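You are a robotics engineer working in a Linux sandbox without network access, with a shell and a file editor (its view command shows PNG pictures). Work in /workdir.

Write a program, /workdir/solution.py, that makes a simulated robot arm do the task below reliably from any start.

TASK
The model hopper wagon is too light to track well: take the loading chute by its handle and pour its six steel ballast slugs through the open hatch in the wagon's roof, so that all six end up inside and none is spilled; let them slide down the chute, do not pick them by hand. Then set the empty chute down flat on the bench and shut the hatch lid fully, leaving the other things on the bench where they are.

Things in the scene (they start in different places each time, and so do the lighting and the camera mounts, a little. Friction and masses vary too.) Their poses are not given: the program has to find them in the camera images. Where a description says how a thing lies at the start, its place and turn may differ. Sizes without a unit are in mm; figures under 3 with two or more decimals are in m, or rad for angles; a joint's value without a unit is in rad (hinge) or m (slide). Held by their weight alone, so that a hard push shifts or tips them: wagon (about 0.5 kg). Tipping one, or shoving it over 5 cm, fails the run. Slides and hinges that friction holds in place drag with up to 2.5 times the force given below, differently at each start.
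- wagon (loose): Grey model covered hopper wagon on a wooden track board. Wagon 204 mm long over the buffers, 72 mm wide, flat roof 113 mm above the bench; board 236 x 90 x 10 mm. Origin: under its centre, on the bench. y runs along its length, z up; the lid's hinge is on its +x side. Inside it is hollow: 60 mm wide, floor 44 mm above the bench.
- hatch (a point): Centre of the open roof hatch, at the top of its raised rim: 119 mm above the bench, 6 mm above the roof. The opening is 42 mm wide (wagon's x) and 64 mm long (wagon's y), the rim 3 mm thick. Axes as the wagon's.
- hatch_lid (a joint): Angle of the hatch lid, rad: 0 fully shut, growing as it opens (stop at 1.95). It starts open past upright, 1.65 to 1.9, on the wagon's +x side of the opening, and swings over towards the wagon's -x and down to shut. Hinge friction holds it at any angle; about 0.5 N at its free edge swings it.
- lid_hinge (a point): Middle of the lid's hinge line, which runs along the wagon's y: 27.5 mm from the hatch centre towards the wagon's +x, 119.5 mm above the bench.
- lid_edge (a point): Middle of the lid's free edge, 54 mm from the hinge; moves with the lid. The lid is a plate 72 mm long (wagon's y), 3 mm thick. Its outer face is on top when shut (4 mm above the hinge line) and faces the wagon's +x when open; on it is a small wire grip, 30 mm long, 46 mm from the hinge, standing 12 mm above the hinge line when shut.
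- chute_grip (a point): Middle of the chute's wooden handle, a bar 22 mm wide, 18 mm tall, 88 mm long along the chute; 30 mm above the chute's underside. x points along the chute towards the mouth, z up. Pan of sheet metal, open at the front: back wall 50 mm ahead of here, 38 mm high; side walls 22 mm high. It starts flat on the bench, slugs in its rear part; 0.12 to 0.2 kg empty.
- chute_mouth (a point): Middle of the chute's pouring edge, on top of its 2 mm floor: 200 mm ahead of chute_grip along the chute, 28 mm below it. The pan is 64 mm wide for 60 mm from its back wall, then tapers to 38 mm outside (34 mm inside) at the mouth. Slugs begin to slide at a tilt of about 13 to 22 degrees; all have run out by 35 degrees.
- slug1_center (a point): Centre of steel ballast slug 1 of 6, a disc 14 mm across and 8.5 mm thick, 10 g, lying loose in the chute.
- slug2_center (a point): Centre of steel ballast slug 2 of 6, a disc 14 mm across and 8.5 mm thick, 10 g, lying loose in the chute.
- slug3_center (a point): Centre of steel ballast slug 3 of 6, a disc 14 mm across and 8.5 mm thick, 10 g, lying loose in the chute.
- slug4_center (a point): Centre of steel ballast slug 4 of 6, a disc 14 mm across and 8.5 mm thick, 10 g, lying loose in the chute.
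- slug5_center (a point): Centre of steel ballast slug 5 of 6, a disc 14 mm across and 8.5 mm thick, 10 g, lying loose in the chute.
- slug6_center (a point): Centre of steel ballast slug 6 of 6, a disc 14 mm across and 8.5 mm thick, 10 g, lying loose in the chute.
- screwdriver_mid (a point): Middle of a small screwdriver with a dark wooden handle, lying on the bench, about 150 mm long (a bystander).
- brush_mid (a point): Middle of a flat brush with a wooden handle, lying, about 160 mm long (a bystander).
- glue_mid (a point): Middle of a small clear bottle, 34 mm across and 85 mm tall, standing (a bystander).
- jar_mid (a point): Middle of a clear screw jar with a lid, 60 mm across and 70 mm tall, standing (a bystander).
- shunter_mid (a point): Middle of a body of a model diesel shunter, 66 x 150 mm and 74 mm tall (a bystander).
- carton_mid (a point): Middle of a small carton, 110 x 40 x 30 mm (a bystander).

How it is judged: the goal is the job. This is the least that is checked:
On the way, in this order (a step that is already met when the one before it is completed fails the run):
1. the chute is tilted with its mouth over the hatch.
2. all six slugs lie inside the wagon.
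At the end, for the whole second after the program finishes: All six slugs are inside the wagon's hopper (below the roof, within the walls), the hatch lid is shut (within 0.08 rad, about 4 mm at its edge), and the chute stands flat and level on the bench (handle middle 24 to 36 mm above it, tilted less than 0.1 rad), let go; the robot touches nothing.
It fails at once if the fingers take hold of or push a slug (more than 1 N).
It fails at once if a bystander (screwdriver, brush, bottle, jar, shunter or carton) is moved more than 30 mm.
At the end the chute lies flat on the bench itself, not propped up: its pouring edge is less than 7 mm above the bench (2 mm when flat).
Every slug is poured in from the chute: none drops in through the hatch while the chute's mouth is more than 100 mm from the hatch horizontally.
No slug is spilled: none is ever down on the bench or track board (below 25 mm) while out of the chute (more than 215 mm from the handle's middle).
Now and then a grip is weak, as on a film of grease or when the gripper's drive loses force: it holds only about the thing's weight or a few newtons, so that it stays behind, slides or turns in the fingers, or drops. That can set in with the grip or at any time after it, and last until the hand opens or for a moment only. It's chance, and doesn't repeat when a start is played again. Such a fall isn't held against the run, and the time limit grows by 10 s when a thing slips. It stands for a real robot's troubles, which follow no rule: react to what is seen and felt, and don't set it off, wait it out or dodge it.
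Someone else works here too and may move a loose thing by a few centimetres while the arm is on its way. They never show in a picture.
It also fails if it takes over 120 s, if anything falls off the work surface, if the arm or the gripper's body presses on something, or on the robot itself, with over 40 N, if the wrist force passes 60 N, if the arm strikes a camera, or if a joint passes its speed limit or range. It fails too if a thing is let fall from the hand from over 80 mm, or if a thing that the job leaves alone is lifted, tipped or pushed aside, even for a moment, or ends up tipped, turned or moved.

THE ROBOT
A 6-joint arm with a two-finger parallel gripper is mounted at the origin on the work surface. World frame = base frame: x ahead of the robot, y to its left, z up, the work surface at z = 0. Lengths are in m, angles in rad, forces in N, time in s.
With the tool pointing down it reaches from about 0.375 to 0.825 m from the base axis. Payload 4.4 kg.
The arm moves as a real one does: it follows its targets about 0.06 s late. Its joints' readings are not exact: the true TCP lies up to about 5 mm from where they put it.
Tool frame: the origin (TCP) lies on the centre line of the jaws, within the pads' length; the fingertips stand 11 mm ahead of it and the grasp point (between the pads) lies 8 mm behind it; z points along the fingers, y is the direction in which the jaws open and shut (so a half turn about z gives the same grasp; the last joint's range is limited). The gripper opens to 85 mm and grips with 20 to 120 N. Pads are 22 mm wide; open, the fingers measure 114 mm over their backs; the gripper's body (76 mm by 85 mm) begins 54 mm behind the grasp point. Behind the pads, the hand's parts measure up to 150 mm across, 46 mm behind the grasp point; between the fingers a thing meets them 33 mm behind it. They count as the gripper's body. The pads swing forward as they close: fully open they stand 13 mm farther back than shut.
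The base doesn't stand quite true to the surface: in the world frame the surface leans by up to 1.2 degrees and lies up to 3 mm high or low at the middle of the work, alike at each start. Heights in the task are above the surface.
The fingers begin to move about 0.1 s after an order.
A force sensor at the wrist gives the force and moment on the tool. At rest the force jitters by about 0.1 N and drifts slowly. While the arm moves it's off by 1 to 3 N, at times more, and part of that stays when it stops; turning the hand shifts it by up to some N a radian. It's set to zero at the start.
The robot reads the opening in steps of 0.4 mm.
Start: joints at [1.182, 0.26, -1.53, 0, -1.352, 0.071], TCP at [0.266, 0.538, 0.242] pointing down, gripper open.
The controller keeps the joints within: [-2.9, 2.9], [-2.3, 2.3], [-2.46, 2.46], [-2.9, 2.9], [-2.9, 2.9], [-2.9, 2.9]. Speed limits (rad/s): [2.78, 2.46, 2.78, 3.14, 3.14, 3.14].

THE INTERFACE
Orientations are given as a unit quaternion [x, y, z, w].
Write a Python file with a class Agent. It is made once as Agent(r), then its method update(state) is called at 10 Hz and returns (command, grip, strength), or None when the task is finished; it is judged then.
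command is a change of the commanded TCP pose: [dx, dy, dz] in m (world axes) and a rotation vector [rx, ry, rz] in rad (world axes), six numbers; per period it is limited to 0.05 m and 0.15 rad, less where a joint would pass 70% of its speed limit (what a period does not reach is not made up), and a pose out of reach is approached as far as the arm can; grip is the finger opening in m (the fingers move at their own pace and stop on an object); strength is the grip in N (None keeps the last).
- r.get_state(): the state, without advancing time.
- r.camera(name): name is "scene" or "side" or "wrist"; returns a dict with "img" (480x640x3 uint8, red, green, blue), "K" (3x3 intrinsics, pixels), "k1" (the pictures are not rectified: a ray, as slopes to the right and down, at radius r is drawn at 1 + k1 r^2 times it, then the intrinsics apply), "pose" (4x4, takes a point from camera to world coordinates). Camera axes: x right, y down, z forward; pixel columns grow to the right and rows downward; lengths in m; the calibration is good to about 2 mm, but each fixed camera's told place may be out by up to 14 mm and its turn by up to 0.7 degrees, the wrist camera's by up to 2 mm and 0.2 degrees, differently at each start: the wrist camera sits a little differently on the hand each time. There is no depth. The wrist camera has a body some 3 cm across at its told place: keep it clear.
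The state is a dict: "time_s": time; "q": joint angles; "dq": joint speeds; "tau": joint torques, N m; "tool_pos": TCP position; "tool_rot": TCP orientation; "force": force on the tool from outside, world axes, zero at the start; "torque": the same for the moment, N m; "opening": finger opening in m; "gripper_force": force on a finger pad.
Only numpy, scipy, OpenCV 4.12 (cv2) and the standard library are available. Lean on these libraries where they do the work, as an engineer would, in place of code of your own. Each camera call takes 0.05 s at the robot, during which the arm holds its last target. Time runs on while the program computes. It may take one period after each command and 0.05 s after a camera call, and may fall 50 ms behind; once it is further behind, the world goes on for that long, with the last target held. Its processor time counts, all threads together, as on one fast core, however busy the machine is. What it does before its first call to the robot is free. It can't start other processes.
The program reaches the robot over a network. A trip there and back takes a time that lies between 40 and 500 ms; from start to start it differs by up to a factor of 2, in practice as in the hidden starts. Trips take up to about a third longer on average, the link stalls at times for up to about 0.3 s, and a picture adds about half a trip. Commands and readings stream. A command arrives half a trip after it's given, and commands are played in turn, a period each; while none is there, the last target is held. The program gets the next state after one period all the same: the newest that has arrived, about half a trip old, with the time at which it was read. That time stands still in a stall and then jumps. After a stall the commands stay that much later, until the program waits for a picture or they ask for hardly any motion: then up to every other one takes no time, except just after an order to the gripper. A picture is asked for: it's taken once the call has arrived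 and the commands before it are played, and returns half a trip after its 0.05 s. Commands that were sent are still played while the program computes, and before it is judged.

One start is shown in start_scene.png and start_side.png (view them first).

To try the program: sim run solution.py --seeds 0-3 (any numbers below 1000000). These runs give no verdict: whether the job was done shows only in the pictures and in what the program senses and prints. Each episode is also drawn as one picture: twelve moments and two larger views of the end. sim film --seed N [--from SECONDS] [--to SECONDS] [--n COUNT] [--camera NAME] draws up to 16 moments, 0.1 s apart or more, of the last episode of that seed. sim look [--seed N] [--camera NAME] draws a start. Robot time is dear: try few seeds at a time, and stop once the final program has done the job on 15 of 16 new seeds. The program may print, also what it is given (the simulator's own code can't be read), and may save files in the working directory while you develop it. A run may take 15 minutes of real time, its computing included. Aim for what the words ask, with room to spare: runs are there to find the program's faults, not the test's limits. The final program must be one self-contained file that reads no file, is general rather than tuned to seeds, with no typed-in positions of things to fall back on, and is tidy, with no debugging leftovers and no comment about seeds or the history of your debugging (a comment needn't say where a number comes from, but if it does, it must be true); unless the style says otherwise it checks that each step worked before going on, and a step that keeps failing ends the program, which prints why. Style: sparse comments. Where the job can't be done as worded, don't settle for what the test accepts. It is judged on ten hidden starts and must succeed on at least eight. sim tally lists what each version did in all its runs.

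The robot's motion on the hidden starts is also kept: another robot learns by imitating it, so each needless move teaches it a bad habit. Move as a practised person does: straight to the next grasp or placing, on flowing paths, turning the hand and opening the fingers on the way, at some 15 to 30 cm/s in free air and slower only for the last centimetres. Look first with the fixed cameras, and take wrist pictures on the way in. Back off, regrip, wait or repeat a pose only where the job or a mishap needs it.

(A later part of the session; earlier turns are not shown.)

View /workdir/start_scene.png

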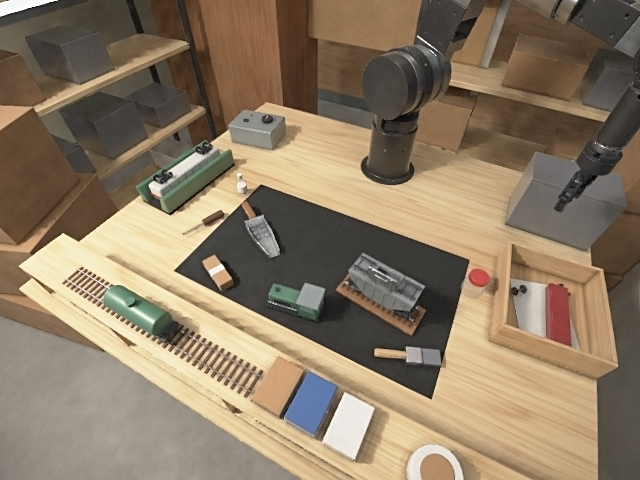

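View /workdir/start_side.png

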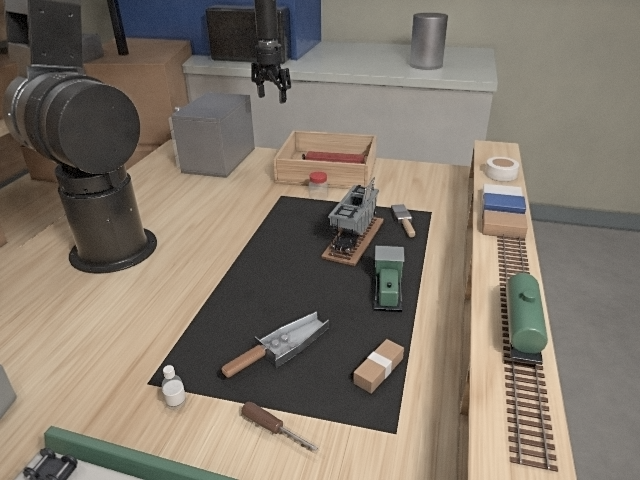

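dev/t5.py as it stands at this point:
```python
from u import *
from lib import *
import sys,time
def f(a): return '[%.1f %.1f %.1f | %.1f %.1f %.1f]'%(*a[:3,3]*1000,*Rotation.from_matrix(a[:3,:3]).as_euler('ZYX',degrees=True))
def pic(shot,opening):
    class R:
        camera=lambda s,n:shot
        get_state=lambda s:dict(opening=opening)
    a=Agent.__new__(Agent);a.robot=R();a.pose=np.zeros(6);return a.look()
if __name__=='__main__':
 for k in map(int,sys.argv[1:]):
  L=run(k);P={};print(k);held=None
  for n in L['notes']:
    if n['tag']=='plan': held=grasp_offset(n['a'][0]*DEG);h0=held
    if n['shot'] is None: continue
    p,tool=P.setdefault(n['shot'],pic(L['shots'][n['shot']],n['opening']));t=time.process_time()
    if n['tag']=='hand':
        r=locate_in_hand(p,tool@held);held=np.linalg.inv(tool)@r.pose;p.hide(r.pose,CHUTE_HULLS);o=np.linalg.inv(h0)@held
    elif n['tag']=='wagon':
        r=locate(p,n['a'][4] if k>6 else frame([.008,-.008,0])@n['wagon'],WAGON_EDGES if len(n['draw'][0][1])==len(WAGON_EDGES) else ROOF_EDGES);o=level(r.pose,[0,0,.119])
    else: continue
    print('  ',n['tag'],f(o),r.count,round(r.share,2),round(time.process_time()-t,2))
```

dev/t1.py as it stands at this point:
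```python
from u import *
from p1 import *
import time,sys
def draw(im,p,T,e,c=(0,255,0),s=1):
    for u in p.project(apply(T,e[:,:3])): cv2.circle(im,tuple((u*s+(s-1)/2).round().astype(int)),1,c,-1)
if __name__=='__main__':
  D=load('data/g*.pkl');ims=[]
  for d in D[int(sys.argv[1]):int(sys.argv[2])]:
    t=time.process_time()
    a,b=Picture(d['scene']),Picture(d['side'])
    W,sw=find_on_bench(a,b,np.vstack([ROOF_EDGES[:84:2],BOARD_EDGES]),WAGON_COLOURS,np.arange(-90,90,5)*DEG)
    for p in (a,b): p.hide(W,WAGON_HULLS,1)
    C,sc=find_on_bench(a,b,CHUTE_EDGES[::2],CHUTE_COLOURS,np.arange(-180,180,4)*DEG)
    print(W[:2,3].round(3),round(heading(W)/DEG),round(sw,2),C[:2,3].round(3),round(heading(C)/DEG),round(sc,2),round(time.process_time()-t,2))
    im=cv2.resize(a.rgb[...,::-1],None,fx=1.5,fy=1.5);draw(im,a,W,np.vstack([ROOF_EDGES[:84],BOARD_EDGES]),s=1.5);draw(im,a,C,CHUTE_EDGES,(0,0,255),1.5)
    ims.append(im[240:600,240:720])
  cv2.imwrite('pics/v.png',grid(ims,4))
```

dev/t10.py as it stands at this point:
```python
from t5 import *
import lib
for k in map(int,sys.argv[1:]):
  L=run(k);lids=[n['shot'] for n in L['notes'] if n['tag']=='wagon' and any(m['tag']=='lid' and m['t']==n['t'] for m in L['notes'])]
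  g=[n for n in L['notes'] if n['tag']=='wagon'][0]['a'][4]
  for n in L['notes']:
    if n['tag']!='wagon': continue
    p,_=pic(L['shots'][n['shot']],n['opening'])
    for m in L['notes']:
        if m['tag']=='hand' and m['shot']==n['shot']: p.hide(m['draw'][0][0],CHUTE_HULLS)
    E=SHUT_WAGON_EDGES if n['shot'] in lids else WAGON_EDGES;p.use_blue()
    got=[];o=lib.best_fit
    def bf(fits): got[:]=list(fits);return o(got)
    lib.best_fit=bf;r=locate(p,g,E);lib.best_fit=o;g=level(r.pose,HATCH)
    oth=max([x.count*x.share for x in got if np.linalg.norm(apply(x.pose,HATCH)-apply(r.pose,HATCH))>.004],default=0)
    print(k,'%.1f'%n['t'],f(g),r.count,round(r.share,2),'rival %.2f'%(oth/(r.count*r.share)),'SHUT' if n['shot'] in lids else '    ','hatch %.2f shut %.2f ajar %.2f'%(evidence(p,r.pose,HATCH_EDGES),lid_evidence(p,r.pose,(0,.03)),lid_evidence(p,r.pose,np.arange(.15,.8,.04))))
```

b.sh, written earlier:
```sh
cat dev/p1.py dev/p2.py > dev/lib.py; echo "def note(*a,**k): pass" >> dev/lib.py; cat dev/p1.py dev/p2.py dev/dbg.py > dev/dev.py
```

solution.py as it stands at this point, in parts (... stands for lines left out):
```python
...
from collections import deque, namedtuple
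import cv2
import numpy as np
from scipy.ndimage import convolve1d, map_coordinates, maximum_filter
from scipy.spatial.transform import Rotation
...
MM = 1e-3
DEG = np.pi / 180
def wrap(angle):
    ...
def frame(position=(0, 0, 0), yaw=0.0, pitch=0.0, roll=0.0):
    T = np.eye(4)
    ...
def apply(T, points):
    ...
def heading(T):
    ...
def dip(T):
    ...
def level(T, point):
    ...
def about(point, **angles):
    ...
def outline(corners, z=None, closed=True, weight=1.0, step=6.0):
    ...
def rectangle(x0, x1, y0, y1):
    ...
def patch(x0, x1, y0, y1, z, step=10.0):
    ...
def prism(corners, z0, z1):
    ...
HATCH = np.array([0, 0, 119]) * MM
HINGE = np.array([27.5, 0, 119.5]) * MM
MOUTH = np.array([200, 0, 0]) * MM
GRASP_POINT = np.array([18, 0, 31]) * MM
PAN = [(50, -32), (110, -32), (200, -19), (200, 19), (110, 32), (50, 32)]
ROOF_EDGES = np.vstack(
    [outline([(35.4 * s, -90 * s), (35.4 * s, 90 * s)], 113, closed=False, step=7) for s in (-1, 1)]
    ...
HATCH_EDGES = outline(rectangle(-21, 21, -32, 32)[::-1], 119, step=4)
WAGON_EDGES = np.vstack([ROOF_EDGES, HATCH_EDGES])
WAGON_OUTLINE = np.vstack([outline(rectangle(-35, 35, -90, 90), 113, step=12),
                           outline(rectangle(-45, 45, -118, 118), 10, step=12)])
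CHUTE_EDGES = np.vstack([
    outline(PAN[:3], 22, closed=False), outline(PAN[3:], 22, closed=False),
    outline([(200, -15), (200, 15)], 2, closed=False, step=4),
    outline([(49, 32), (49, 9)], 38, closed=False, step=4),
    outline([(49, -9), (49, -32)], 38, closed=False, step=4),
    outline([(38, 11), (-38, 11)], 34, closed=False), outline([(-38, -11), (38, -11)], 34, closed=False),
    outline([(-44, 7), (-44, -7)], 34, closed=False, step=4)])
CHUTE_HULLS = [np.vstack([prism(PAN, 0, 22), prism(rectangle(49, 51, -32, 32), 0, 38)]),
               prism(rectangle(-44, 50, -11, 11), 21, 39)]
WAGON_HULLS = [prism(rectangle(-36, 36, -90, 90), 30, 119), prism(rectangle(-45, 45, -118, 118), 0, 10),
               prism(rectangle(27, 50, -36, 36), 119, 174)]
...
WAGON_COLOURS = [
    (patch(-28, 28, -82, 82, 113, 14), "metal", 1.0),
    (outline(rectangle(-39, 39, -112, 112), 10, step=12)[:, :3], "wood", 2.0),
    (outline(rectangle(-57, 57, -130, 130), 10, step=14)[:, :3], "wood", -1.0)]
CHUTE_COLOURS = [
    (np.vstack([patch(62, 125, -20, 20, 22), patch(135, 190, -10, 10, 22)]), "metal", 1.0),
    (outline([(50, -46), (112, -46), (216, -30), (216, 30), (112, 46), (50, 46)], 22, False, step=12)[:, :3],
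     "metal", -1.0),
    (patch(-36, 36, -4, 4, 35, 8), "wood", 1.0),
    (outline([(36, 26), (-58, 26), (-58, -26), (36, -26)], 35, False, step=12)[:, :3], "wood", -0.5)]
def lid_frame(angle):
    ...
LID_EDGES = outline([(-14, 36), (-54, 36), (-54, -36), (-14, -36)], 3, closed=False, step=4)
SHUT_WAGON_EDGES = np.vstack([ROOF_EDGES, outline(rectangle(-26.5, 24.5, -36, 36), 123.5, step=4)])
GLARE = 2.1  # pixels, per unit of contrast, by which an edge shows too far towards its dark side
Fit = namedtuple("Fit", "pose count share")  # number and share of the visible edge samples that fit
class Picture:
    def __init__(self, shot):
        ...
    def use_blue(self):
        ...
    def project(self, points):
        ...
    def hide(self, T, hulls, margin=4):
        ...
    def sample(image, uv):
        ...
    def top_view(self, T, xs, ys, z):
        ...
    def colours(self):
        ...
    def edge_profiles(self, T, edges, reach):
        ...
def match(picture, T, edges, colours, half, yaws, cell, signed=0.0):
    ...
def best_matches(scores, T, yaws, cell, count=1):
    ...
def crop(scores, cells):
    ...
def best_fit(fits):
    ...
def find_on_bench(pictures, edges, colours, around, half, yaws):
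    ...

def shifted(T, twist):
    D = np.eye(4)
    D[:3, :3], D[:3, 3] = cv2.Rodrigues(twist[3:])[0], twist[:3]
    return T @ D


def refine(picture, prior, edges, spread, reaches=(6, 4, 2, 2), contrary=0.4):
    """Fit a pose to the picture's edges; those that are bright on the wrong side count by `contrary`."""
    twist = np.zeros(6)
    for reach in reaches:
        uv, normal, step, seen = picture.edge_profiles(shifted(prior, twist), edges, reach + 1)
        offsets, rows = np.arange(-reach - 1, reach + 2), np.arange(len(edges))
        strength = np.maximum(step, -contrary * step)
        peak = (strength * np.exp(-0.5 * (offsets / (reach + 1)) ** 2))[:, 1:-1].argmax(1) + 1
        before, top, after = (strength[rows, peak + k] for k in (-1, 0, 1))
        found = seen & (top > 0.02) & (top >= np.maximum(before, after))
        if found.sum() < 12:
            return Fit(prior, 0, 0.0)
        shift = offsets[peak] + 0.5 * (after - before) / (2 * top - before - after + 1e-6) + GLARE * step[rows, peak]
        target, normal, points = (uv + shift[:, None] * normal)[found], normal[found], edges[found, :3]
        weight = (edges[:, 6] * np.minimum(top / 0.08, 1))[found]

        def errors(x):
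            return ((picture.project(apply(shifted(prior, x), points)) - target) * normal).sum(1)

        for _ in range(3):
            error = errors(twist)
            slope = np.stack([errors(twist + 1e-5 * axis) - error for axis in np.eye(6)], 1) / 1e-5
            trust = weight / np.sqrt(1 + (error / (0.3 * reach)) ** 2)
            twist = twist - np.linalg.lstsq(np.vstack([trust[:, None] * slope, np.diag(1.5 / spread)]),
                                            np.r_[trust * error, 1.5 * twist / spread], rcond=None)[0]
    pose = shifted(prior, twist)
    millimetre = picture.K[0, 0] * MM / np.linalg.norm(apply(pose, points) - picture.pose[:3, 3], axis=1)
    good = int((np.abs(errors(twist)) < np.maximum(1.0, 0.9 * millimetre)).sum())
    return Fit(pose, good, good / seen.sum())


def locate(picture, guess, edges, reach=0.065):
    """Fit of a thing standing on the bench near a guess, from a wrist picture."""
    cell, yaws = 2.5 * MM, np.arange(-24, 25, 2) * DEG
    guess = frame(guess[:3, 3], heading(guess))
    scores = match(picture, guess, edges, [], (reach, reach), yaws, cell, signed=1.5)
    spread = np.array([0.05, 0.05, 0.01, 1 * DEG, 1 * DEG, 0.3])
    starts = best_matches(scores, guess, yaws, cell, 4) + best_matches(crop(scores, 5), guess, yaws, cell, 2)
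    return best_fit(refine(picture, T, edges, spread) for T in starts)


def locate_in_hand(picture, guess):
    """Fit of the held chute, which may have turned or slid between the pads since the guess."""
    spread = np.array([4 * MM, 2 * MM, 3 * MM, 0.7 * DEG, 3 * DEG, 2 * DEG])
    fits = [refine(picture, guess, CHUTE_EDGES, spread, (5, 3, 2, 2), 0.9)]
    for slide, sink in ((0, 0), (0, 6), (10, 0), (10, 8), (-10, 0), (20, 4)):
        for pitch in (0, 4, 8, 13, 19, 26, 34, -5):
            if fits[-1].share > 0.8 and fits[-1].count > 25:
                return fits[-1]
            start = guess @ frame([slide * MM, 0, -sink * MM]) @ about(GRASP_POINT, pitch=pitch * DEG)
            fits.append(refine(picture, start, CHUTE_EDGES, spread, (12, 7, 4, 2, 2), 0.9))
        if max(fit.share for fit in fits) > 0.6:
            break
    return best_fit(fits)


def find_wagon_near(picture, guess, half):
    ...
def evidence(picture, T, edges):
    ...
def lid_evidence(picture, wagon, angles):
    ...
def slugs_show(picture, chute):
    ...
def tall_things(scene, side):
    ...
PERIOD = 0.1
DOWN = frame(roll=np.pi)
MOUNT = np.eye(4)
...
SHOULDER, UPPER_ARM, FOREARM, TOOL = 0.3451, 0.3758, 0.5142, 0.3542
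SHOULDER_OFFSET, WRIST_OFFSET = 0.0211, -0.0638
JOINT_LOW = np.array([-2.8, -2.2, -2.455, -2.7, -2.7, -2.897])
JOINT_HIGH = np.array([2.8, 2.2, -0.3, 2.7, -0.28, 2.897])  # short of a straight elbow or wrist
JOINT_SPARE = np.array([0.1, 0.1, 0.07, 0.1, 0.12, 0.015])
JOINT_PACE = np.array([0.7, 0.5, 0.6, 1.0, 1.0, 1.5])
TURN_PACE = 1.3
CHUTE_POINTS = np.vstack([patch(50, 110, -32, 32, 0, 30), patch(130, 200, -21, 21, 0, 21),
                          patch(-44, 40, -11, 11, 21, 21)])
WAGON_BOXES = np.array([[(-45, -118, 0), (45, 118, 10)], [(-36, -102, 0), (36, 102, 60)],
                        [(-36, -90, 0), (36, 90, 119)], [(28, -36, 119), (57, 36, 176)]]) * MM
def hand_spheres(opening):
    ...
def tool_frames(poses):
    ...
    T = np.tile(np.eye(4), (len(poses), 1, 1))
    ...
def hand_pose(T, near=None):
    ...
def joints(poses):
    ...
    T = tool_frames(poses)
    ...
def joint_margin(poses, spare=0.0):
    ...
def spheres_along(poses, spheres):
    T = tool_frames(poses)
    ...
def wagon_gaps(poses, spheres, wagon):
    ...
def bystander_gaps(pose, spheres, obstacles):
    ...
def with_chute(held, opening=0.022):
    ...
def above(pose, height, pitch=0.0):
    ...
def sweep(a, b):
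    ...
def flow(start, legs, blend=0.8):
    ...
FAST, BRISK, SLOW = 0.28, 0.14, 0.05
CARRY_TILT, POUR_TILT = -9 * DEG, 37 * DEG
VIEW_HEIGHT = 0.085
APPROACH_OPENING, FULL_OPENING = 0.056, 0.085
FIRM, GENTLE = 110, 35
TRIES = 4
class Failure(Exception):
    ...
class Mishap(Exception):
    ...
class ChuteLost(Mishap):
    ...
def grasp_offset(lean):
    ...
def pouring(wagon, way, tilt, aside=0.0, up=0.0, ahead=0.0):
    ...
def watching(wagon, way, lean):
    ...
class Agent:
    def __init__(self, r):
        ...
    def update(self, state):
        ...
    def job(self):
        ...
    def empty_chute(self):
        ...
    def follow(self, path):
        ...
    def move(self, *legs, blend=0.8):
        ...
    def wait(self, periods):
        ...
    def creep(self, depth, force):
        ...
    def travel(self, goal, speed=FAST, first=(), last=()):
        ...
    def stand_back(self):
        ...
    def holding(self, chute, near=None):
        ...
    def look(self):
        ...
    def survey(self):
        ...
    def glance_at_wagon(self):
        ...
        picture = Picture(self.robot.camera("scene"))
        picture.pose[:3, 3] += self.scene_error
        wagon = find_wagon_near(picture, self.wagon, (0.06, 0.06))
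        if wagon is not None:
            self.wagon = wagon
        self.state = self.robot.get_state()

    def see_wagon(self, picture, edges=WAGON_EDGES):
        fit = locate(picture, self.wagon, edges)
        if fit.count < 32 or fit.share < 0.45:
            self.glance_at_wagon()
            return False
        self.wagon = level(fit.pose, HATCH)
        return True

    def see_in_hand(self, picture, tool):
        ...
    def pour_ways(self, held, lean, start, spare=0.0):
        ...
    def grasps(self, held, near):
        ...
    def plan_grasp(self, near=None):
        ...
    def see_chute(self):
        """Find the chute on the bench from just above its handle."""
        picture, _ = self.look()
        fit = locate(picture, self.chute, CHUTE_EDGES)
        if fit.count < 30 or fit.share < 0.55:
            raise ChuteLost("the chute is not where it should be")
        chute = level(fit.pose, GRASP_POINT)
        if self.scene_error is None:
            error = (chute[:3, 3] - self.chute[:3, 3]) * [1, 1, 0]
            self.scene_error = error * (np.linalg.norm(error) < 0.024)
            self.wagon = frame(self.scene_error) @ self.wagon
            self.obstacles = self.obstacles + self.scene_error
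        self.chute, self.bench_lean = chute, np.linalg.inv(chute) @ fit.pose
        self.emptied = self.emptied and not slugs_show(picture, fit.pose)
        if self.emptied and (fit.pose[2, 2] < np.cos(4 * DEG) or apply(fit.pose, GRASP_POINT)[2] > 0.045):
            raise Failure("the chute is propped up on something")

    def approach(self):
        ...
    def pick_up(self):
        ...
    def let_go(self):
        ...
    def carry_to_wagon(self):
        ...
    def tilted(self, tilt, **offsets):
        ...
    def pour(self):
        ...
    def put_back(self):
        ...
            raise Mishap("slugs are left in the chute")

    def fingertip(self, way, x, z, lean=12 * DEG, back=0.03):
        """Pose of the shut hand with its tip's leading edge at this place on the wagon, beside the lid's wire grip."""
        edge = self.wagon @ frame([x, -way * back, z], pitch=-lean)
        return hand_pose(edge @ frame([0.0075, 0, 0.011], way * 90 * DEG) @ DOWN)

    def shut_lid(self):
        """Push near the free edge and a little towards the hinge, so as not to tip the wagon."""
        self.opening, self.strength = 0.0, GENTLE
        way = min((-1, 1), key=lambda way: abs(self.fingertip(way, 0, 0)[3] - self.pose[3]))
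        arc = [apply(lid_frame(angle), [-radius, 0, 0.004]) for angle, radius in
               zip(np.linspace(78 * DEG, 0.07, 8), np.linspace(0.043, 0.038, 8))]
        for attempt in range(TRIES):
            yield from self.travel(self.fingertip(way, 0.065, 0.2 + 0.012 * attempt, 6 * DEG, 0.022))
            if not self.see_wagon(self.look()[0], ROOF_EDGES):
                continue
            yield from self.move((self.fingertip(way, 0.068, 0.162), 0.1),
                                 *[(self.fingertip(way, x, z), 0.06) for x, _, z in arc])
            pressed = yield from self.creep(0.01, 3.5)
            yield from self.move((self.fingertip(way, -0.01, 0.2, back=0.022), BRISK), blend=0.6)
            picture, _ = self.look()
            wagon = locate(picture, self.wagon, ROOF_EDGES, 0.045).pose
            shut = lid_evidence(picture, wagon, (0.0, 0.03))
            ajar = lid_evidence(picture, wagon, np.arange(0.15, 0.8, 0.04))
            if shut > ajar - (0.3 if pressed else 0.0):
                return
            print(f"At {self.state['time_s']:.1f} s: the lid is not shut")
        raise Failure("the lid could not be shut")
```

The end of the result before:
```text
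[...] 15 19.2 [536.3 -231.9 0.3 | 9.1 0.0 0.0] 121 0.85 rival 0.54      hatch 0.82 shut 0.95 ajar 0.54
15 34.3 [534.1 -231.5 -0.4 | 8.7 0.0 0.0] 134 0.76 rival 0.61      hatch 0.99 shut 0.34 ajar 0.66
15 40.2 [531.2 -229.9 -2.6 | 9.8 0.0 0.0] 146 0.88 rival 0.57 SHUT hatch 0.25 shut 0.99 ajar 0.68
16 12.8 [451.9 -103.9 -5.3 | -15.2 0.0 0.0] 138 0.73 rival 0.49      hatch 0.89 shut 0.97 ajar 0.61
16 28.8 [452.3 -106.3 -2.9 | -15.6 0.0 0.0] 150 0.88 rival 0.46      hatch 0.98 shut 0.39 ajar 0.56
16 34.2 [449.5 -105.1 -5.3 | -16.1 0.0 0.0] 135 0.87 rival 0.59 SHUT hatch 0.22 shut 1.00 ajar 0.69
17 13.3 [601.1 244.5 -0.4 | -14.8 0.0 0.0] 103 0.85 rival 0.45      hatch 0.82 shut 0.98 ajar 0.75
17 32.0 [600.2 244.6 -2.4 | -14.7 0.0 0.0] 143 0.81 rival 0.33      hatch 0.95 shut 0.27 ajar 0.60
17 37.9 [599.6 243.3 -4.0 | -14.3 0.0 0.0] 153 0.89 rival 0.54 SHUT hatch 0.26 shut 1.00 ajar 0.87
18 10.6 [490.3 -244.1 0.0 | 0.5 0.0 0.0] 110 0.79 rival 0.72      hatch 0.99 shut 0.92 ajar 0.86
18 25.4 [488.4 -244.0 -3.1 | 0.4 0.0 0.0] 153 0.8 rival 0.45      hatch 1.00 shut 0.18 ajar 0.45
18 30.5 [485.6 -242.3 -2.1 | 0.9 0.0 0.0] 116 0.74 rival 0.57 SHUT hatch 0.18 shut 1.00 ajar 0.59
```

```bash
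cd /workdir; cat > dev/t13.py <<'E'
from t5 import *
from t1 import draw
L=run(11);n=[n for n in L['notes'] if n['tag']=='wagon'][0];p,_=pic(L['shots'][n['shot']],n['opening']);g=n['a'][4]
for m in L['notes']:
    if m['tag']=='hand' and m['shot']==n['shot']: p.hide(m['draw'][0][0],CHUTE_HULLS)
cell, yaws = 2.5 * MM, np.arange(-24, 25, 2) * DEG;sp=np.array([0.05, 0.05, 0.01, 1 * DEG, 1 * DEG, 0.3]);ims=[]
for b in (0,1):
  if b: p.use_blue()
  sc=match(p,g,WAGON_EDGES,[],(.065,.065),yaws,cell,1.5)
  for T in best_matches(sc,g,yaws,cell,4)+best_matches(crop(sc,5),g,yaws,cell,2):
    r=refine(p,T,WAGON_EDGES,sp);r2=refine(p,r.pose,WAGON_EDGES,sp);print(f(T),f(r.pose),r.count,round(r.share,2),f(r2.pose),r2.count)
  im=cv2.resize(p.rgb[...,::-1],None,fx=3,fy=3,interpolation=cv2.INTER_CUBIC);draw(im,p,refine(p,best_matches(sc,g,yaws,cell,1)[0],WAGON_EDGES,sp).pose,WAGON_EDGES,s=3);ims.append(im[:900,200:1100])
cv2.imwrite('pics/v.png',grid(ims,2))
E
python3 dev/t13.py
```

View /workdir/pics/v.png

```text
[535.2 -230.8 -0.0 | 9.7 -0.0 0.0] [536.7 -233.6 0.3 | 9.2 0.0 -0.8] 98 0.81 [537.3 -234.8 0.2 | 9.0 -0.1 -1.2] 100
[525.9 -176.6 0.0 | 7.7 -0.0 0.0] [524.1 -175.3 4.2 | 8.1 -0.0 0.0] 45 0.26 [522.3 -174.5 6.9 | 9.5 -0.4 -0.1] 57
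[525.9 -176.6 0.0 | 11.7 -0.0 0.0] [522.1 -174.5 7.0 | 9.7 -0.3 -0.1] 56 0.33 [522.4 -174.8 7.0 | 9.5 -0.4 -0.2] 55
[533.5 -220.9 -0.0 | 9.7 -0.0 0.0] [528.8 -216.3 7.3 | 10.4 0.3 0.2] 73 0.57 [526.9 -216.3 8.8 | 10.0 0.6 -0.0] 63
[535.2 -230.8 -0.0 | 9.7 -0.0 0.0] [536.7 -233.6 0.3 | 9.2 0.0 -0.8] 98 0.81 [537.3 -234.8 0.2 | 9.0 -0.1 -1.2] 100
[533.5 -220.9 -0.0 | 9.7 -0.0 0.0] [528.8 -216.3 7.3 | 10.4 0.3 0.2] 73 0.57 [526.9 -216.3 8.8 | 10.0 0.6 -0.0] 63
[535.2 -230.8 -0.0 | 9.7 -0.0 0.0] [532.9 -227.1 5.3 | 10.6 -0.3 0.4] 68 0.57 [532.8 -226.4 5.5 | 10.6 -0.4 0.6] 68
[525.9 -176.6 0.0 | 7.7 -0.0 0.0] [525.5 -175.7 2.4 | 7.6 -0.1 -0.0] 47 0.27 [525.8 -175.8 2.0 | 7.6 -0.1 0.0] 42
[533.5 -220.9 -0.0 | 9.7 -0.0 0.0] [528.8 -216.7 7.5 | 10.2 0.2 -0.0] 69 0.54 [527.1 -216.7 8.8 | 9.9 0.6 -0.2] 66
[525.9 -176.6 0.0 | 11.7 -0.0 0.0] [522.4 -174.0 6.6 | 10.0 -0.3 0.0] 64 0.38 [523.1 -174.2 6.4 | 9.6 -0.7 0.0] 57
[535.2 -230.8 -0.0 | 9.7 -0.0 0.0] [532.9 -227.1 5.3 | 10.6 -0.3 0.4] 68 0.57 [532.8 -226.4 5.5 | 10.6 -0.4 0.6] 68
[533.5 -220.9 -0.0 | 9.7 -0.0 0.0] [528.8 -216.7 7.5 | 10.2 0.2 -0.0] 69 0.54 [527.1 -216.7 8.8 | 9.9 0.6 -0.2] 66
```

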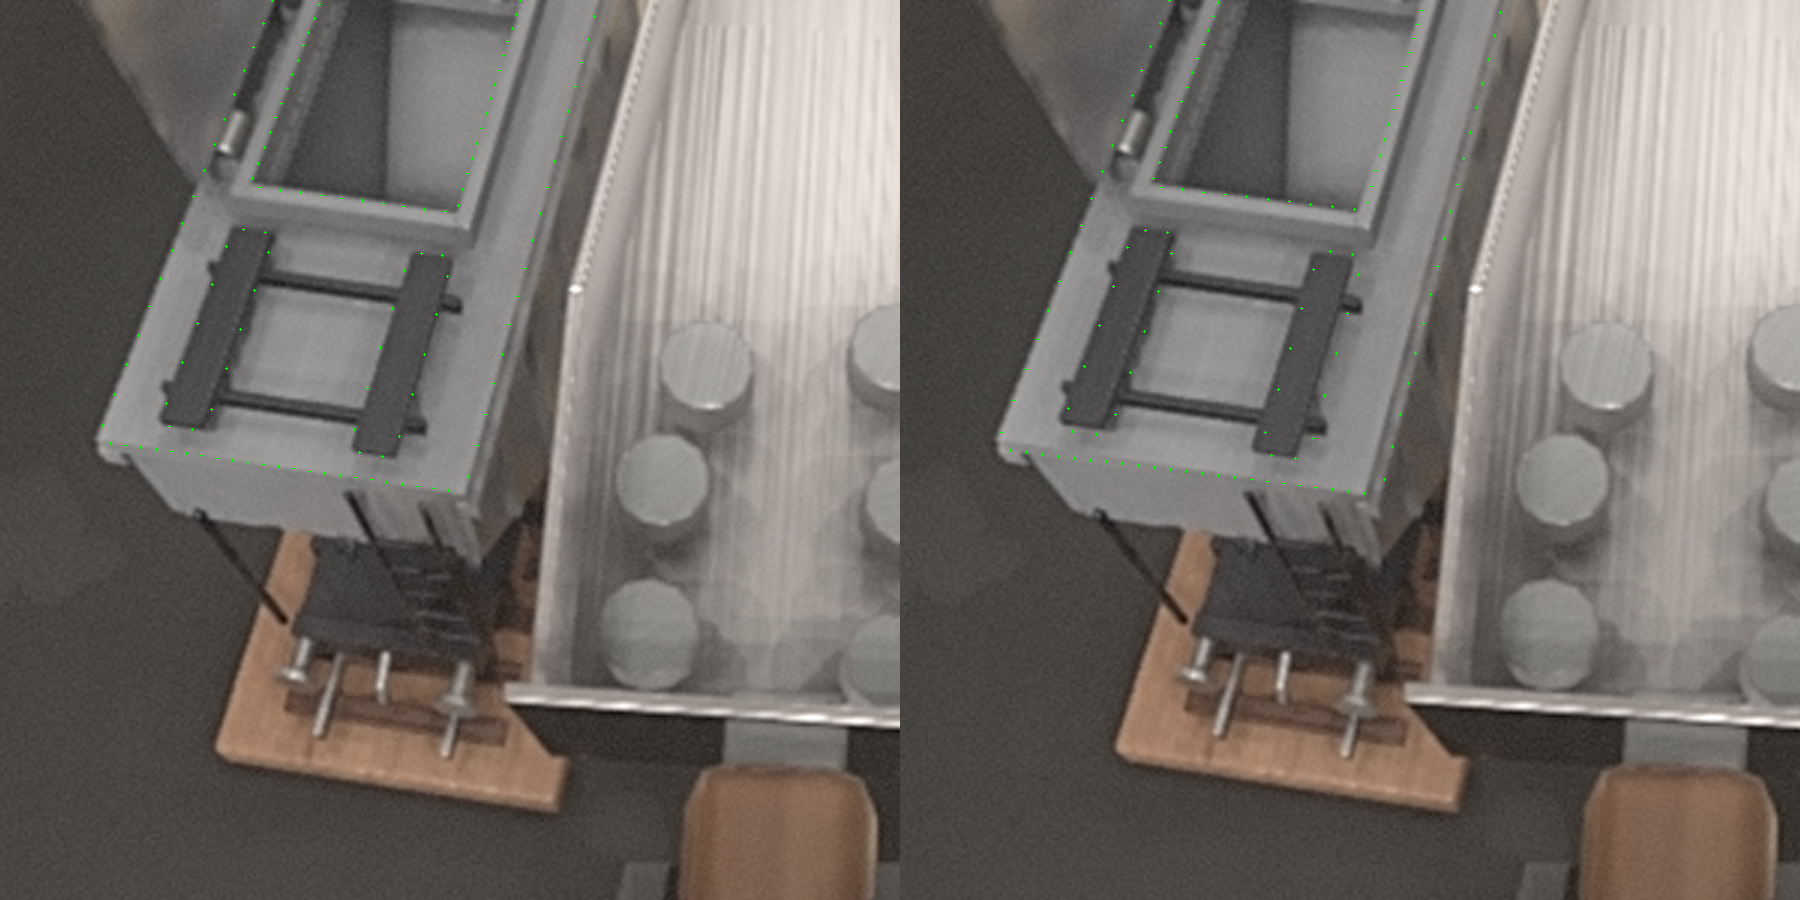

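```bash
cd /workdir; python3 - <<'E'
s=open('solution.py').read()
def R(a,b):
    global s
    assert a in s,a
    s=s.replace(a,b)
R("""    starts = best_matches(scores, guess, yaws, cell, 4) + best_matches(crop(scores, 5), guess, yaws, cell, 2)
    return best_fit(refine(picture, T, edges, spread) for T in starts)""","""    fits = []
    for T in best_matches(scores, guess, yaws, cell, 3) + best_matches(crop(scores, 5), guess, yaws, cell, 1):
        ray = picture.pose[:3, 3] - apply(T, edges[:, :3].mean(0))
        fits += [refine(picture, frame(ray * rise / ray[2]) @ T, edges, spread) for rise in (0, -4 * MM, 4 * MM)]
    return best_fit(fits)""")
R("reaches=(6, 4, 2, 2)","reaches=(5, 3, 2, 2)")
R("CHUTE_EDGES, spread, (5, 3, 2, 2), 0.9)]","CHUTE_EDGES, spread, contrary=0.9)]")
R("""    def see_wagon(self, picture, edges=WAGON_EDGES):
        fit = locate(picture, self.wagon, edges)
        if fit.count < 32 or fit.share < 0.45:""","""    def see_wagon(self, picture):
        fit = locate(picture.use_blue(), self.wagon, WAGON_EDGES)
        if fit.count < 45 or fit.share < 0.5:""")
R("""            error = (chute[:3, 3] - self.chute[:3, 3]) * [1, 1, 0]
            self.scene_error = error * (np.linalg.norm(error) < 0.024)
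""","""            error = (chute[:3, 3] - self.chute[:3, 3]) * [1, 1, 0]
            self.scene_error = error * (np.linalg.norm(error) < 0.024)  # more than that, and it was moved
""")
R("self.see_wagon(self.look()[0], ROOF_EDGES)","self.see_wagon(self.look()[0])")
a=s.index("            picture, _ = self.look()\n            wagon = locate");b=s.index("            print(f\"At {self.state['time_s']:.1f} s: the lid is not")
s=s[:a]+'''            if self.lid_is_shut(pressed):
                return
'''+s[b:]
R('''    def shut_lid(self):''','''    def lid_is_shut(self, pressed):
        picture = self.look()[0].use_blue()
        wagon = locate(picture, self.wagon, SHUT_WAGON_EDGES, 0.045).pose
        stayed = np.linalg.norm(apply(wagon, HATCH) - apply(self.wagon, HATCH)) < 0.01
        shut = lid_evidence(picture, wagon, (0.0, 0.03))
        ajar = lid_evidence(picture, wagon, np.arange(0.12, 0.8, 0.04))
        return evidence(picture, wagon, HATCH_EDGES) < 0.6 and shut > ajar - (0.2 if pressed and stayed else 0.0)

    def shut_lid(self):''')
open('solution.py','w').write(s)
E
sh dev/b.sh;  python3 dev/t10.py 7 8 9 10 11 12 13 14 15 16 17 18 | cut -c1-85
```

```text
7 12.5 [604.8 -253.2 -1.5 | 12.2 0.0 0.0] 88 0.9 rival 0.47      hatch 0.86 shut 0.81
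7 31.9 [602.5 -256.7 -0.0 | 11.6 0.0 0.0] 146 0.82 rival 0.16      hatch 0.93 shut 0.
7 38.4 [601.2 -257.0 -0.2 | 11.6 0.0 0.0] 159 0.8 rival 0.47 SHUT hatch 0.37 shut 0.9
8 14.0 [580.2 -114.5 -0.3 | 15.2 0.0 0.0] 164 0.8 rival 0.55      hatch 0.99 shut 0.8
8 32.2 [576.7 -114.2 -1.1 | 15.1 0.0 0.0] 136 0.76 rival 0.19      hatch 1.00 shut 0.
8 39.3 [575.7 -115.1 -1.7 | 15.0 0.0 0.0] 141 0.71 rival 0.32 SHUT hatch 0.20 shut 1.
9 13.4 [536.1 -230.8 1.9 | 9.7 0.0 0.0] 92 0.8 rival 0.39      hatch 0.72 shut 0.81 a
9 29.4 [537.1 -231.8 -1.0 | 9.0 0.0 0.0] 135 0.71 rival 0.39      hatch 0.96 shut 0.2
9 35.6 [554.9 -236.0 -0.9 | 8.3 0.0 0.0] 183 0.86 rival 0.53 SHUT hatch 0.22 shut 1.0
10 14.8 [458.9 205.3 -6.3 | -16.0 0.0 0.0] 71 0.88 rival 0.31      hatch 0.42 shut 0.
10 16.5 [457.1 204.8 -4.1 | -15.5 0.0 0.0] 61 0.76 rival 0.25      hatch 0.65 shut 0.
10 33.3 [460.2 204.8 -4.6 | -16.1 0.0 0.0] 133 0.7 rival 0.31      hatch 0.89 shut 0.
10 40.3 [459.8 207.0 -3.7 | -15.9 0.0 0.0] 165 0.82 rival 0.31 SHUT hatch 0.24 shut 1
11 13.9 [536.7 -232.2 -0.0 | 9.3 0.0 0.0] 98 0.81 rival 0.55      hatch 0.81 shut 0.9
11 31.2 [535.3 -231.1 -0.5 | 8.6 0.0 0.0] 117 0.7 rival 0.59      hatch 0.76 shut 0.2
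11 35.8 [533.6 -230.9 -1.7 | 8.6 0.0 0.0] 122 0.79 rival 0.62 SHUT hatch 0.26 shut 0.
11 37.8 [531.9 -232.3 -4.6 | 8.7 0.0 0.0] 105 0.61 rival 0.68      hatch 0.27 shut 0.
11 42.6 [531.3 -229.3 -1.8 | 9.1 0.0 0.0] 123 0.79 rival 0.68 SHUT hatch 0.26 shut 0.
12 13.8 [642.5 -279.5 2.2 | -5.6 0.0 0.0] 159 0.77 rival 0.64      hatch 1.00 shut 0.
12 29.0 [639.8 -278.6 1.5 | -5.9 0.0 0.0] 125 0.78 rival 0.35      hatch 0.82 shut 0.
12 34.4 [637.9 -277.4 4.3 | -5.2 0.0 0.0] 121 0.78 rival 0.92 SHUT hatch 0.12 shut 0.
13 12.9 [508.9 58.7 -4.0 | -4.8 0.0 0.0] 167 0.86 rival 0.61      hatch 1.00 shut 0.9
13 28.7 [508.8 58.5 -2.8 | -4.8 0.0 0.0] 101 0.74 rival 0.80      hatch 0.82 shut 0.2
13 33.0 [512.7 56.4 -3.0 | -4.8 0.0 0.0] 99 0.76 rival 0.49 SHUT hatch 0.27 shut 1.00
13 35.0 [510.7 57.7 -6.8 | -4.9 0.0 0.0] 98 0.62 rival 0.70      hatch 0.35 shut 0.59
13 39.9 [509.5 55.7 -2.1 | -5.0 0.0 0.0] 125 0.8 rival 0.69 SHUT hatch 0.26 shut 1.00
14 12.2 [639.8 -155.4 -2.3 | -14.6 0.0 0.0] 160 0.78 rival 0.57      hatch 1.00 shut 
14 29.0 [639.7 -156.0 2.0 | -14.5 0.0 0.0] 108 0.82 rival 0.58      hatch 1.00 shut 0
14 35.4 [636.6 -155.3 1.5 | -15.4 0.0 0.0] 72 0.54 rival 0.79 SHUT hatch 0.77 shut 0.
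14 37.5 [638.5 -155.9 0.2 | -15.6 0.0 0.0] 107 0.83 rival 0.44      hatch 1.00 shut 0
14 43.1 [636.7 -155.8 3.3 | -15.4 0.0 0.0] 127 0.82 rival 0.73 SHUT hatch 0.16 shut 0
15 19.2 [536.3 -231.9 0.2 | 9.1 0.0 0.0] 119 0.84 rival 0.60      hatch 0.82 shut 0.9
15 34.3 [534.1 -231.5 -0.5 | 8.7 0.0 0.0] 135 0.77 rival 0.63      hatch 0.99 shut 0.
15 40.2 [531.2 -229.9 -2.6 | 9.8 0.0 0.0] 147 0.89 rival 0.52 SHUT hatch 0.25 shut 0.
16 12.8 [451.9 -103.9 -5.3 | -15.2 0.0 0.0] 136 0.73 rival 0.53      hatch 0.89 shut 
16 28.8 [452.3 -106.3 -2.9 | -15.6 0.0 0.0] 147 0.86 rival 0.46      hatch 0.98 shut 
16 34.2 [449.5 -105.1 -5.3 | -16.1 0.0 0.0] 134 0.86 rival 0.62 SHUT hatch 0.22 shut 
17 13.3 [601.1 244.5 -0.3 | -14.8 0.0 0.0] 105 0.87 rival 0.57      hatch 0.82 shut 0
17 32.0 [600.2 244.6 -2.4 | -14.7 0.0 0.0] 145 0.82 rival 0.38      hatch 0.95 shut 0
17 37.9 [599.6 243.4 -4.0 | -14.3 0.0 0.0] 152 0.89 rival 0.49 SHUT hatch 0.26 shut 1
18 10.6 [490.3 -244.1 0.1 | 0.5 0.0 0.0] 112 0.81 rival 0.75      hatch 0.99 shut 0.9
18 25.4 [488.5 -244.0 -2.8 | 0.3 0.0 0.0] 161 0.86 rival 0.52      hatch 1.00 shut 0.
18 30.5 [485.6 -242.3 -2.0 | 0.9 0.0 0.0] 118 0.76 rival 0.58 SHUT hatch 0.18 shut 1.
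```

```bash
cd /workdir; sed -i 's/np.linspace(78 \* DEG, 0.07, 8)/np.linspace(78 * DEG, 0.1, 8)/' solution.py; sh dev/b.sh; sim run dev/dev.py --seeds 22-29 | sed 's/ from .*//' | grep -v drawn
```

View /workdir/pics/film_25_1.png

```text
seed 22: ran (38.39 s, 2.72 s of it while the program computed)
  peaks (forces smoothed over 0.04 s; joint_speed as a share of its limit): {'wrist_N': 22.05, 'joint_speed': 0.4}
  printed:
    log 22
    0.0 plan 14 0 0.0771 0.0162
    5.6 chute [603.6 117.5 -4.2 | 135.2 1.1 -0.0] 75 0.962
    5.6 plan 10 0 0.0782 0.0197
    7.6 glance [503.8 -108.6 -0.0 | 5.0 -0.0 -0.0] 2.45
    9.6 hand [-0.1 -1.2 1.1 | 0.1 1.4 0.1] 37 0.974
    13.6 hand [-0.2 -1.3 1.6 | 0.2 1.5 0.1] 36 0.947
    13.6 wagon [501.6 -108.8 -4.3 | 5.2 0.0 0.0] 99 0.861
    18.9 hand [-0.7 -1.2 1.8 | 0.1 3.0 0.1] 35 0.875 mouth [-0.5 -18.2 126.5 | 84.8 38.4 -0.2]
    25.0 creep True -3.69 1.55
    27.1 chute [603.6 117.1 -4.3 | 135.0 0.8 -0.1] 67 0.985
    29.7 wagon [501.9 -109.8 -3.1 | 5.0 0.0 0.0] 151 0.868
    35.3 creep True -6.03 2.87
    36.8 wagon [499.3 -109.0 -5.1 | 4.5 0.0 0.0] 152 0.889
    36.8 lid 1
    36.8 lid 0.901
    Done: the chute is empty and flat on the bench, and the lid is shut.
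seed 23: ran (36.93 s, 2.47 s of it while the program computed)
  peaks (forces smoothed over 0.04 s; joint_speed as a share of its limit): {'wrist_N': 21.38, 'joint_speed': 0.33}; upsets: ['wagon was moved 27 mm at 3.7 s']
  printed:
    log 21
    0.0 plan 38 0 0.271 0.0544
    6.5 chute [378.3 -279.4 -3.3 | 51.0 0.3 -0.1] 67 0.957
    6.5 plan 38 0 0.27 0.0545
    8.3 glance [573.5 137.0 -0.0 | -13.4 -0.0 0.0] 2.83
    10.2 hand [0.6 -1.3 -0.4 | 0.3 0.4 -0.2] 65 0.929
    13.1 hand [0.7 -1.3 -0.7 | 0.3 0.3 -0.4] 63 0.9
    13.1 wagon [578.2 138.2 -5.4 | -13.5 0.0 0.0] 170 0.825
    18.6 hand [-0.3 -1.2 0.0 | -0.1 1.1 -0.3] 65 0.929 mouth [0.1 -16.7 128.9 | 84.6 37.7 -0.2]
    22.9 creep True -2.32 1.01
    25.0 chute [377.4 -278.2 -3.4 | 51.0 0.3 -0.1] 70 0.972
    28.2 wagon [579.2 137.1 -1.4 | -13.7 0.0 0.0] 146 0.844
    33.8 creep True -6.98 2.8
    35.3 wagon [576.8 135.3 -2.8 | -14.5 0.0 0.0] 146 0.89
    35.3 lid 1
    35.3 lid 0.937
    Done: the chute is empty and flat on the bench, and the lid is shut.
seed 24: ran (38.23 s, 3.08 s of it while the program computed)
  peaks (forces smoothed over 0.04 s; joint_speed as a share of its limit): {'wrist_N': 12.26, 'joint_speed': 0.49}; upsets: ['wagon was moved 35 mm at 12.8 s']
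  printed:
    log 19
    0.0 plan 22 0 0.251 0.139
    5.5 chute [466.3 209.2 -6.1 | 37.8 -0.1 -0.2] 69 0.885
    5.5 plan 22 0 0.248 0.139
    7.3 glance [522.7 -211.1 -0.0 | -0.0 0.0 -0.0] 2.78
    9.3 hand [1.0 0.5 1.1 | -0.2 0.1 -0.2] 44 0.957
    13.5 hand [0.7 0.3 1.7 | -0.1 0.2 -0.2] 44 0.957
    13.5 wagon [490.2 -237.5 -0.1 | 0.5 0.0 0.0] 49 0.803
    18.7 hand [-0.1 0.4 1.4 | 0.1 1.3 -0.3] 38 0.826 mouth [-0.5 18.6 126.5 | -84.8 38.1 0.0]
    24.1 creep True -1.63 1.15
    26.2 chute [466.6 209.3 -6.6 | 37.8 -0.2 -0.2] 72 0.9
    29.9 wagon [486.6 -232.0 -2.9 | -0.0 0.0 0.0] 158 0.794
    34.9 creep True -4.88 2.12
    36.5 wagon [486.8 -231.9 -4.6 | -0.1 0.0 0.0] 141 0.825
    36.5 lid 1
    36.5 lid 0.876
    Done: the chute is empty and flat on the bench, and the lid is shut.
seed 25: ran (45.1 s, 3.65 s of it while the program computed)
  peaks (forces smoothed over 0.04 s; joint_speed as a share of its limit): {'wrist_N': 17.5, 'joint_speed': 0.31}
  printed:
    log 20
    0.0 plan 18 16 0.065 0.0184
    7.5 chute [660.8 -163.9 -0.2 | 176.3 0.8 0.3] 80 0.976
    7.5 plan 14 14 0.0669 0.0248
    10.3 glance [517.4 21.3 -0.0 | -5.3 0.0 0.0] 2.64
    11.7 hand [-0.2 1.0 0.9 | -2.9 2.4 -0.1] 35 0.854
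    At 12.8 s: the handle jammed askew, so the chute is turned to be taken squarely
    14.3 chute [655.4 -136.2 -0.4 | -164.1 0.6 0.3] 69 0.986
    14.3 plan 18 0 0.0629 0.0193
    16.2 glance [517.6 22.4 -0.0 | -5.1 0.0 0.0] 2.83
    17.7 hand [-0.5 0.6 0.7 | -0.2 1.0 -0.0] 39 0.929
    21.7 hand [-0.5 0.7 1.0 | -0.3 1.2 -0.0] 40 0.952
    21.7 wagon [517.2 25.5 -1.9 | -5.0 0.0 0.0] 112 0.896
    26.7 hand [-1.6 0.4 1.4 | 0.0 3.0 0.0] 43 0.977 mouth [-0.6 19.9 125.5 | -84.6 38.8 0.2]
    32.4 creep True -4.43 1.42
    34.3 chute [655.1 -136.4 -0.6 | -164.0 0.6 0.4] 75 0.938
    37.1 wagon [515.4 25.8 -3.4 | -5.0 0.0 0.0] 163 0.832
    42.2 creep True -6.48 2.2
    43.5 wagon [512.9 24.8 -4.7 | -4.3 0.0 0.0] 153 0.895
    43.5 lid 1
    43.5 lid 0.944
    Done: the chute is empty and flat on the bench, and the lid is shut.
seed 26: ran (35.23 s, 2.08 s of it while the program computed)
  peaks (forces smoothed over 0.04 s; joint_speed as a share of its limit): {'wrist_N': 19.02, 'joint_speed': 0.29}
  printed:
    log 23
    0.0 plan 38 0 0.24 0.0876
    5.4 chute [454.7 -182.4 -4.2 | 58.6 0.1 -0.1] 55 1
    5.4 plan 38 0 0.239 0.0873
    7.2 glance [545.5 215.9 -0.0 | 7.6 -0.0 0.0] 3.21
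    8.9 hand [1.3 -0.5 -0.0 | 0.1 0.5 -0.2] 67 0.957
    11.3 hand [1.8 -0.5 -0.8 | 0.0 0.1 -0.2] 56 0.812
    11.3 wagon [550.4 218.6 -6.6 | 7.9 0.0 0.0] 149 0.723
    16.8 hand [0.7 -0.5 0.3 | -0.1 1.3 -0.2] 60 0.857 mouth [-0.6 -17.4 128.1 | 84.8 38.1 -0.1]
    21.1 creep True -3.63 1.32
    23.1 chute [453.5 -181.7 -4.4 | 58.6 0.3 -0.1] 70 0.972
    26.6 wagon [552.0 216.6 -3.6 | 6.8 0.0 0.0] 153 0.895
    32.1 creep True -6.28 2.74
    33.6 wagon [550.9 215.1 -5.0 | 6.5 0.0 0.0] 134 0.802
    33.6 lid 1
    33.6 lid 0.914
    Done: the chute is empty and flat on the bench, and the lid is shut.
seed 27: ran (38.58 s, 3.58 s of it while the program computed)
  peaks (forces smoothed over 0.04 s; joint_speed as a share of its limit): {'wrist_N': 22.95, 'joint_speed': 0.45}; upsets: ['wagon was moved 32 mm at 5.5 s']
  printed:
    log 24
    0.0 plan 14 0 0.133 0.238
    6.0 chute [433.3 38.4 -5.2 | 19.3 -0.2 -0.3] 75 0.987
    6.0 plan 14 0 0.133 0.236
    7.8 glance [617.3 -110.0 -0.0 | -6.1 -0.0 0.0] 2.98
    9.5 hand [1.5 -2.0 -1.5 | -0.2 0.1 0.0] 40 0.952
    13.1 hand [1.5 -2.0 -1.5 | -0.1 -0.0 -0.0] 39 0.929
    13.1 wagon [615.6 -107.3 -2.1 | -6.1 0.0 0.0] 109 0.916
    18.7 hand [0.9 -2.2 -2.1 | -0.0 0.9 -0.1] 40 0.952 mouth [-1.3 -17.5 127.1 | 85.1 37.9 0.0]
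    24.6 creep True -3.23 1.39
    26.5 chute [433.5 38.4 -5.7 | 19.2 -0.2 -0.2] 69 0.986
    30.1 wagon [616.2 -107.7 -1.1 | -6.4 0.0 0.0] 147 0.85
    35.4 creep True -6.14 2.5
    37.0 wagon [616.0 -107.7 -2.3 | -6.4 0.0 0.0] 147 0.88
    37.0 lid 0.992
    37.0 lid 0.762
    Done: the chute is empty and flat on the bench, and the lid is shut.
seed 28: ran (38.38 s, 2.21 s of it while the program computed)
  peaks (forces smoothed over 0.04 s; joint_speed as a share of its limit): {'wrist_N': 15.09, 'joint_speed': 0.24}
  printed:
    log 25
    0.0 plan 18 0 0.216 0.0733
    5.7 chute [610.0 -194.8 -0.1 | -104.5 0.0 0.4] 63 0.875
    5.7 plan 18 0 0.24 0.085
    7.7 glance [640.6 211.1 -0.0 | -16.1 0.0 -0.0] 2.89
    9.2 hand [-0.9 0.4 -0.3 | -0.3 0.4 0.0] 42 1
    13.9 hand [-0.8 0.4 -0.4 | -0.3 0.3 0.0] 35 0.833
    13.9 wagon [639.3 190.0 -0.1 | -16.8 0.0 0.0] 89 0.832
    19.1 hand [-1.3 0.2 -1.1 | -0.2 1.4 0.0] 42 0.955 mouth [-1.0 18.4 126.7 | -84.9 38.0 0.1]
    26.0 creep True -3.86 1.21
    27.9 chute [610.1 -194.8 -0.4 | -104.5 -0.2 0.4] 77 0.963
    30.8 wagon [638.4 190.9 -3.0 | -16.7 0.0 0.0] 153 0.869
    35.5 creep True -5.03 1.78
    36.8 wagon [638.0 189.9 -3.9 | -16.3 0.0 0.0] 141 0.825
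    36.8 lid 1
    36.8 lid 0.819
    Done: the chute is empty and flat on the bench, and the lid is shut.
seed 29: ran (40.66 s, 2.43 s of it while the program computed)
  peaks (forces smoothed over 0.04 s; joint_speed as a share of its limit): {'wrist_N': 12.64, 'joint_speed': 0.22}
  printed:
    log 26
    0.0 plan 38 0 0.186 0.0724
    7.2 chute [618.7 -264.4 0.7 | -131.4 0.2 0.1] 54 0.75
    7.2 plan 38 0 0.187 0.0731
    8.9 glance [468.8 75.9 -0.0 | -5.6 0.0 -0.0] 2.69
    10.9 hand [-1.3 -0.7 1.7 | 0.3 0.4 0.2] 65 0.956
    15.5 hand [-1.2 -0.5 1.6 | 0.3 0.4 0.1] 60 0.882
    15.5 wagon [466.5 77.5 -2.9 | -8.4 0.0 0.0] 164 0.796
    20.6 hand [-2.1 -1.1 2.3 | 0.1 1.5 0.1] 58 0.853 mouth [-2.2 17.7 128.1 | -85.2 38.0 -0.2]
    26.8 creep True -2.88 1.08
    28.9 chute [618.2 -264.6 0.9 | -131.6 0.2 0.1] 57 0.803
    31.8 wagon [463.8 77.8 -3.9 | -8.5 0.0 0.0] 142 0.807
    37.6 creep True -6.6 2.82
    39.1 wagon [461.7 76.1 -5.1 | -7.8 0.0 0.0] 159 0.93
    39.1 lid 1
    39.1 lid 0.86
    Done: the chute is empty and flat on the bench, and the lid is shut.
8 run
```

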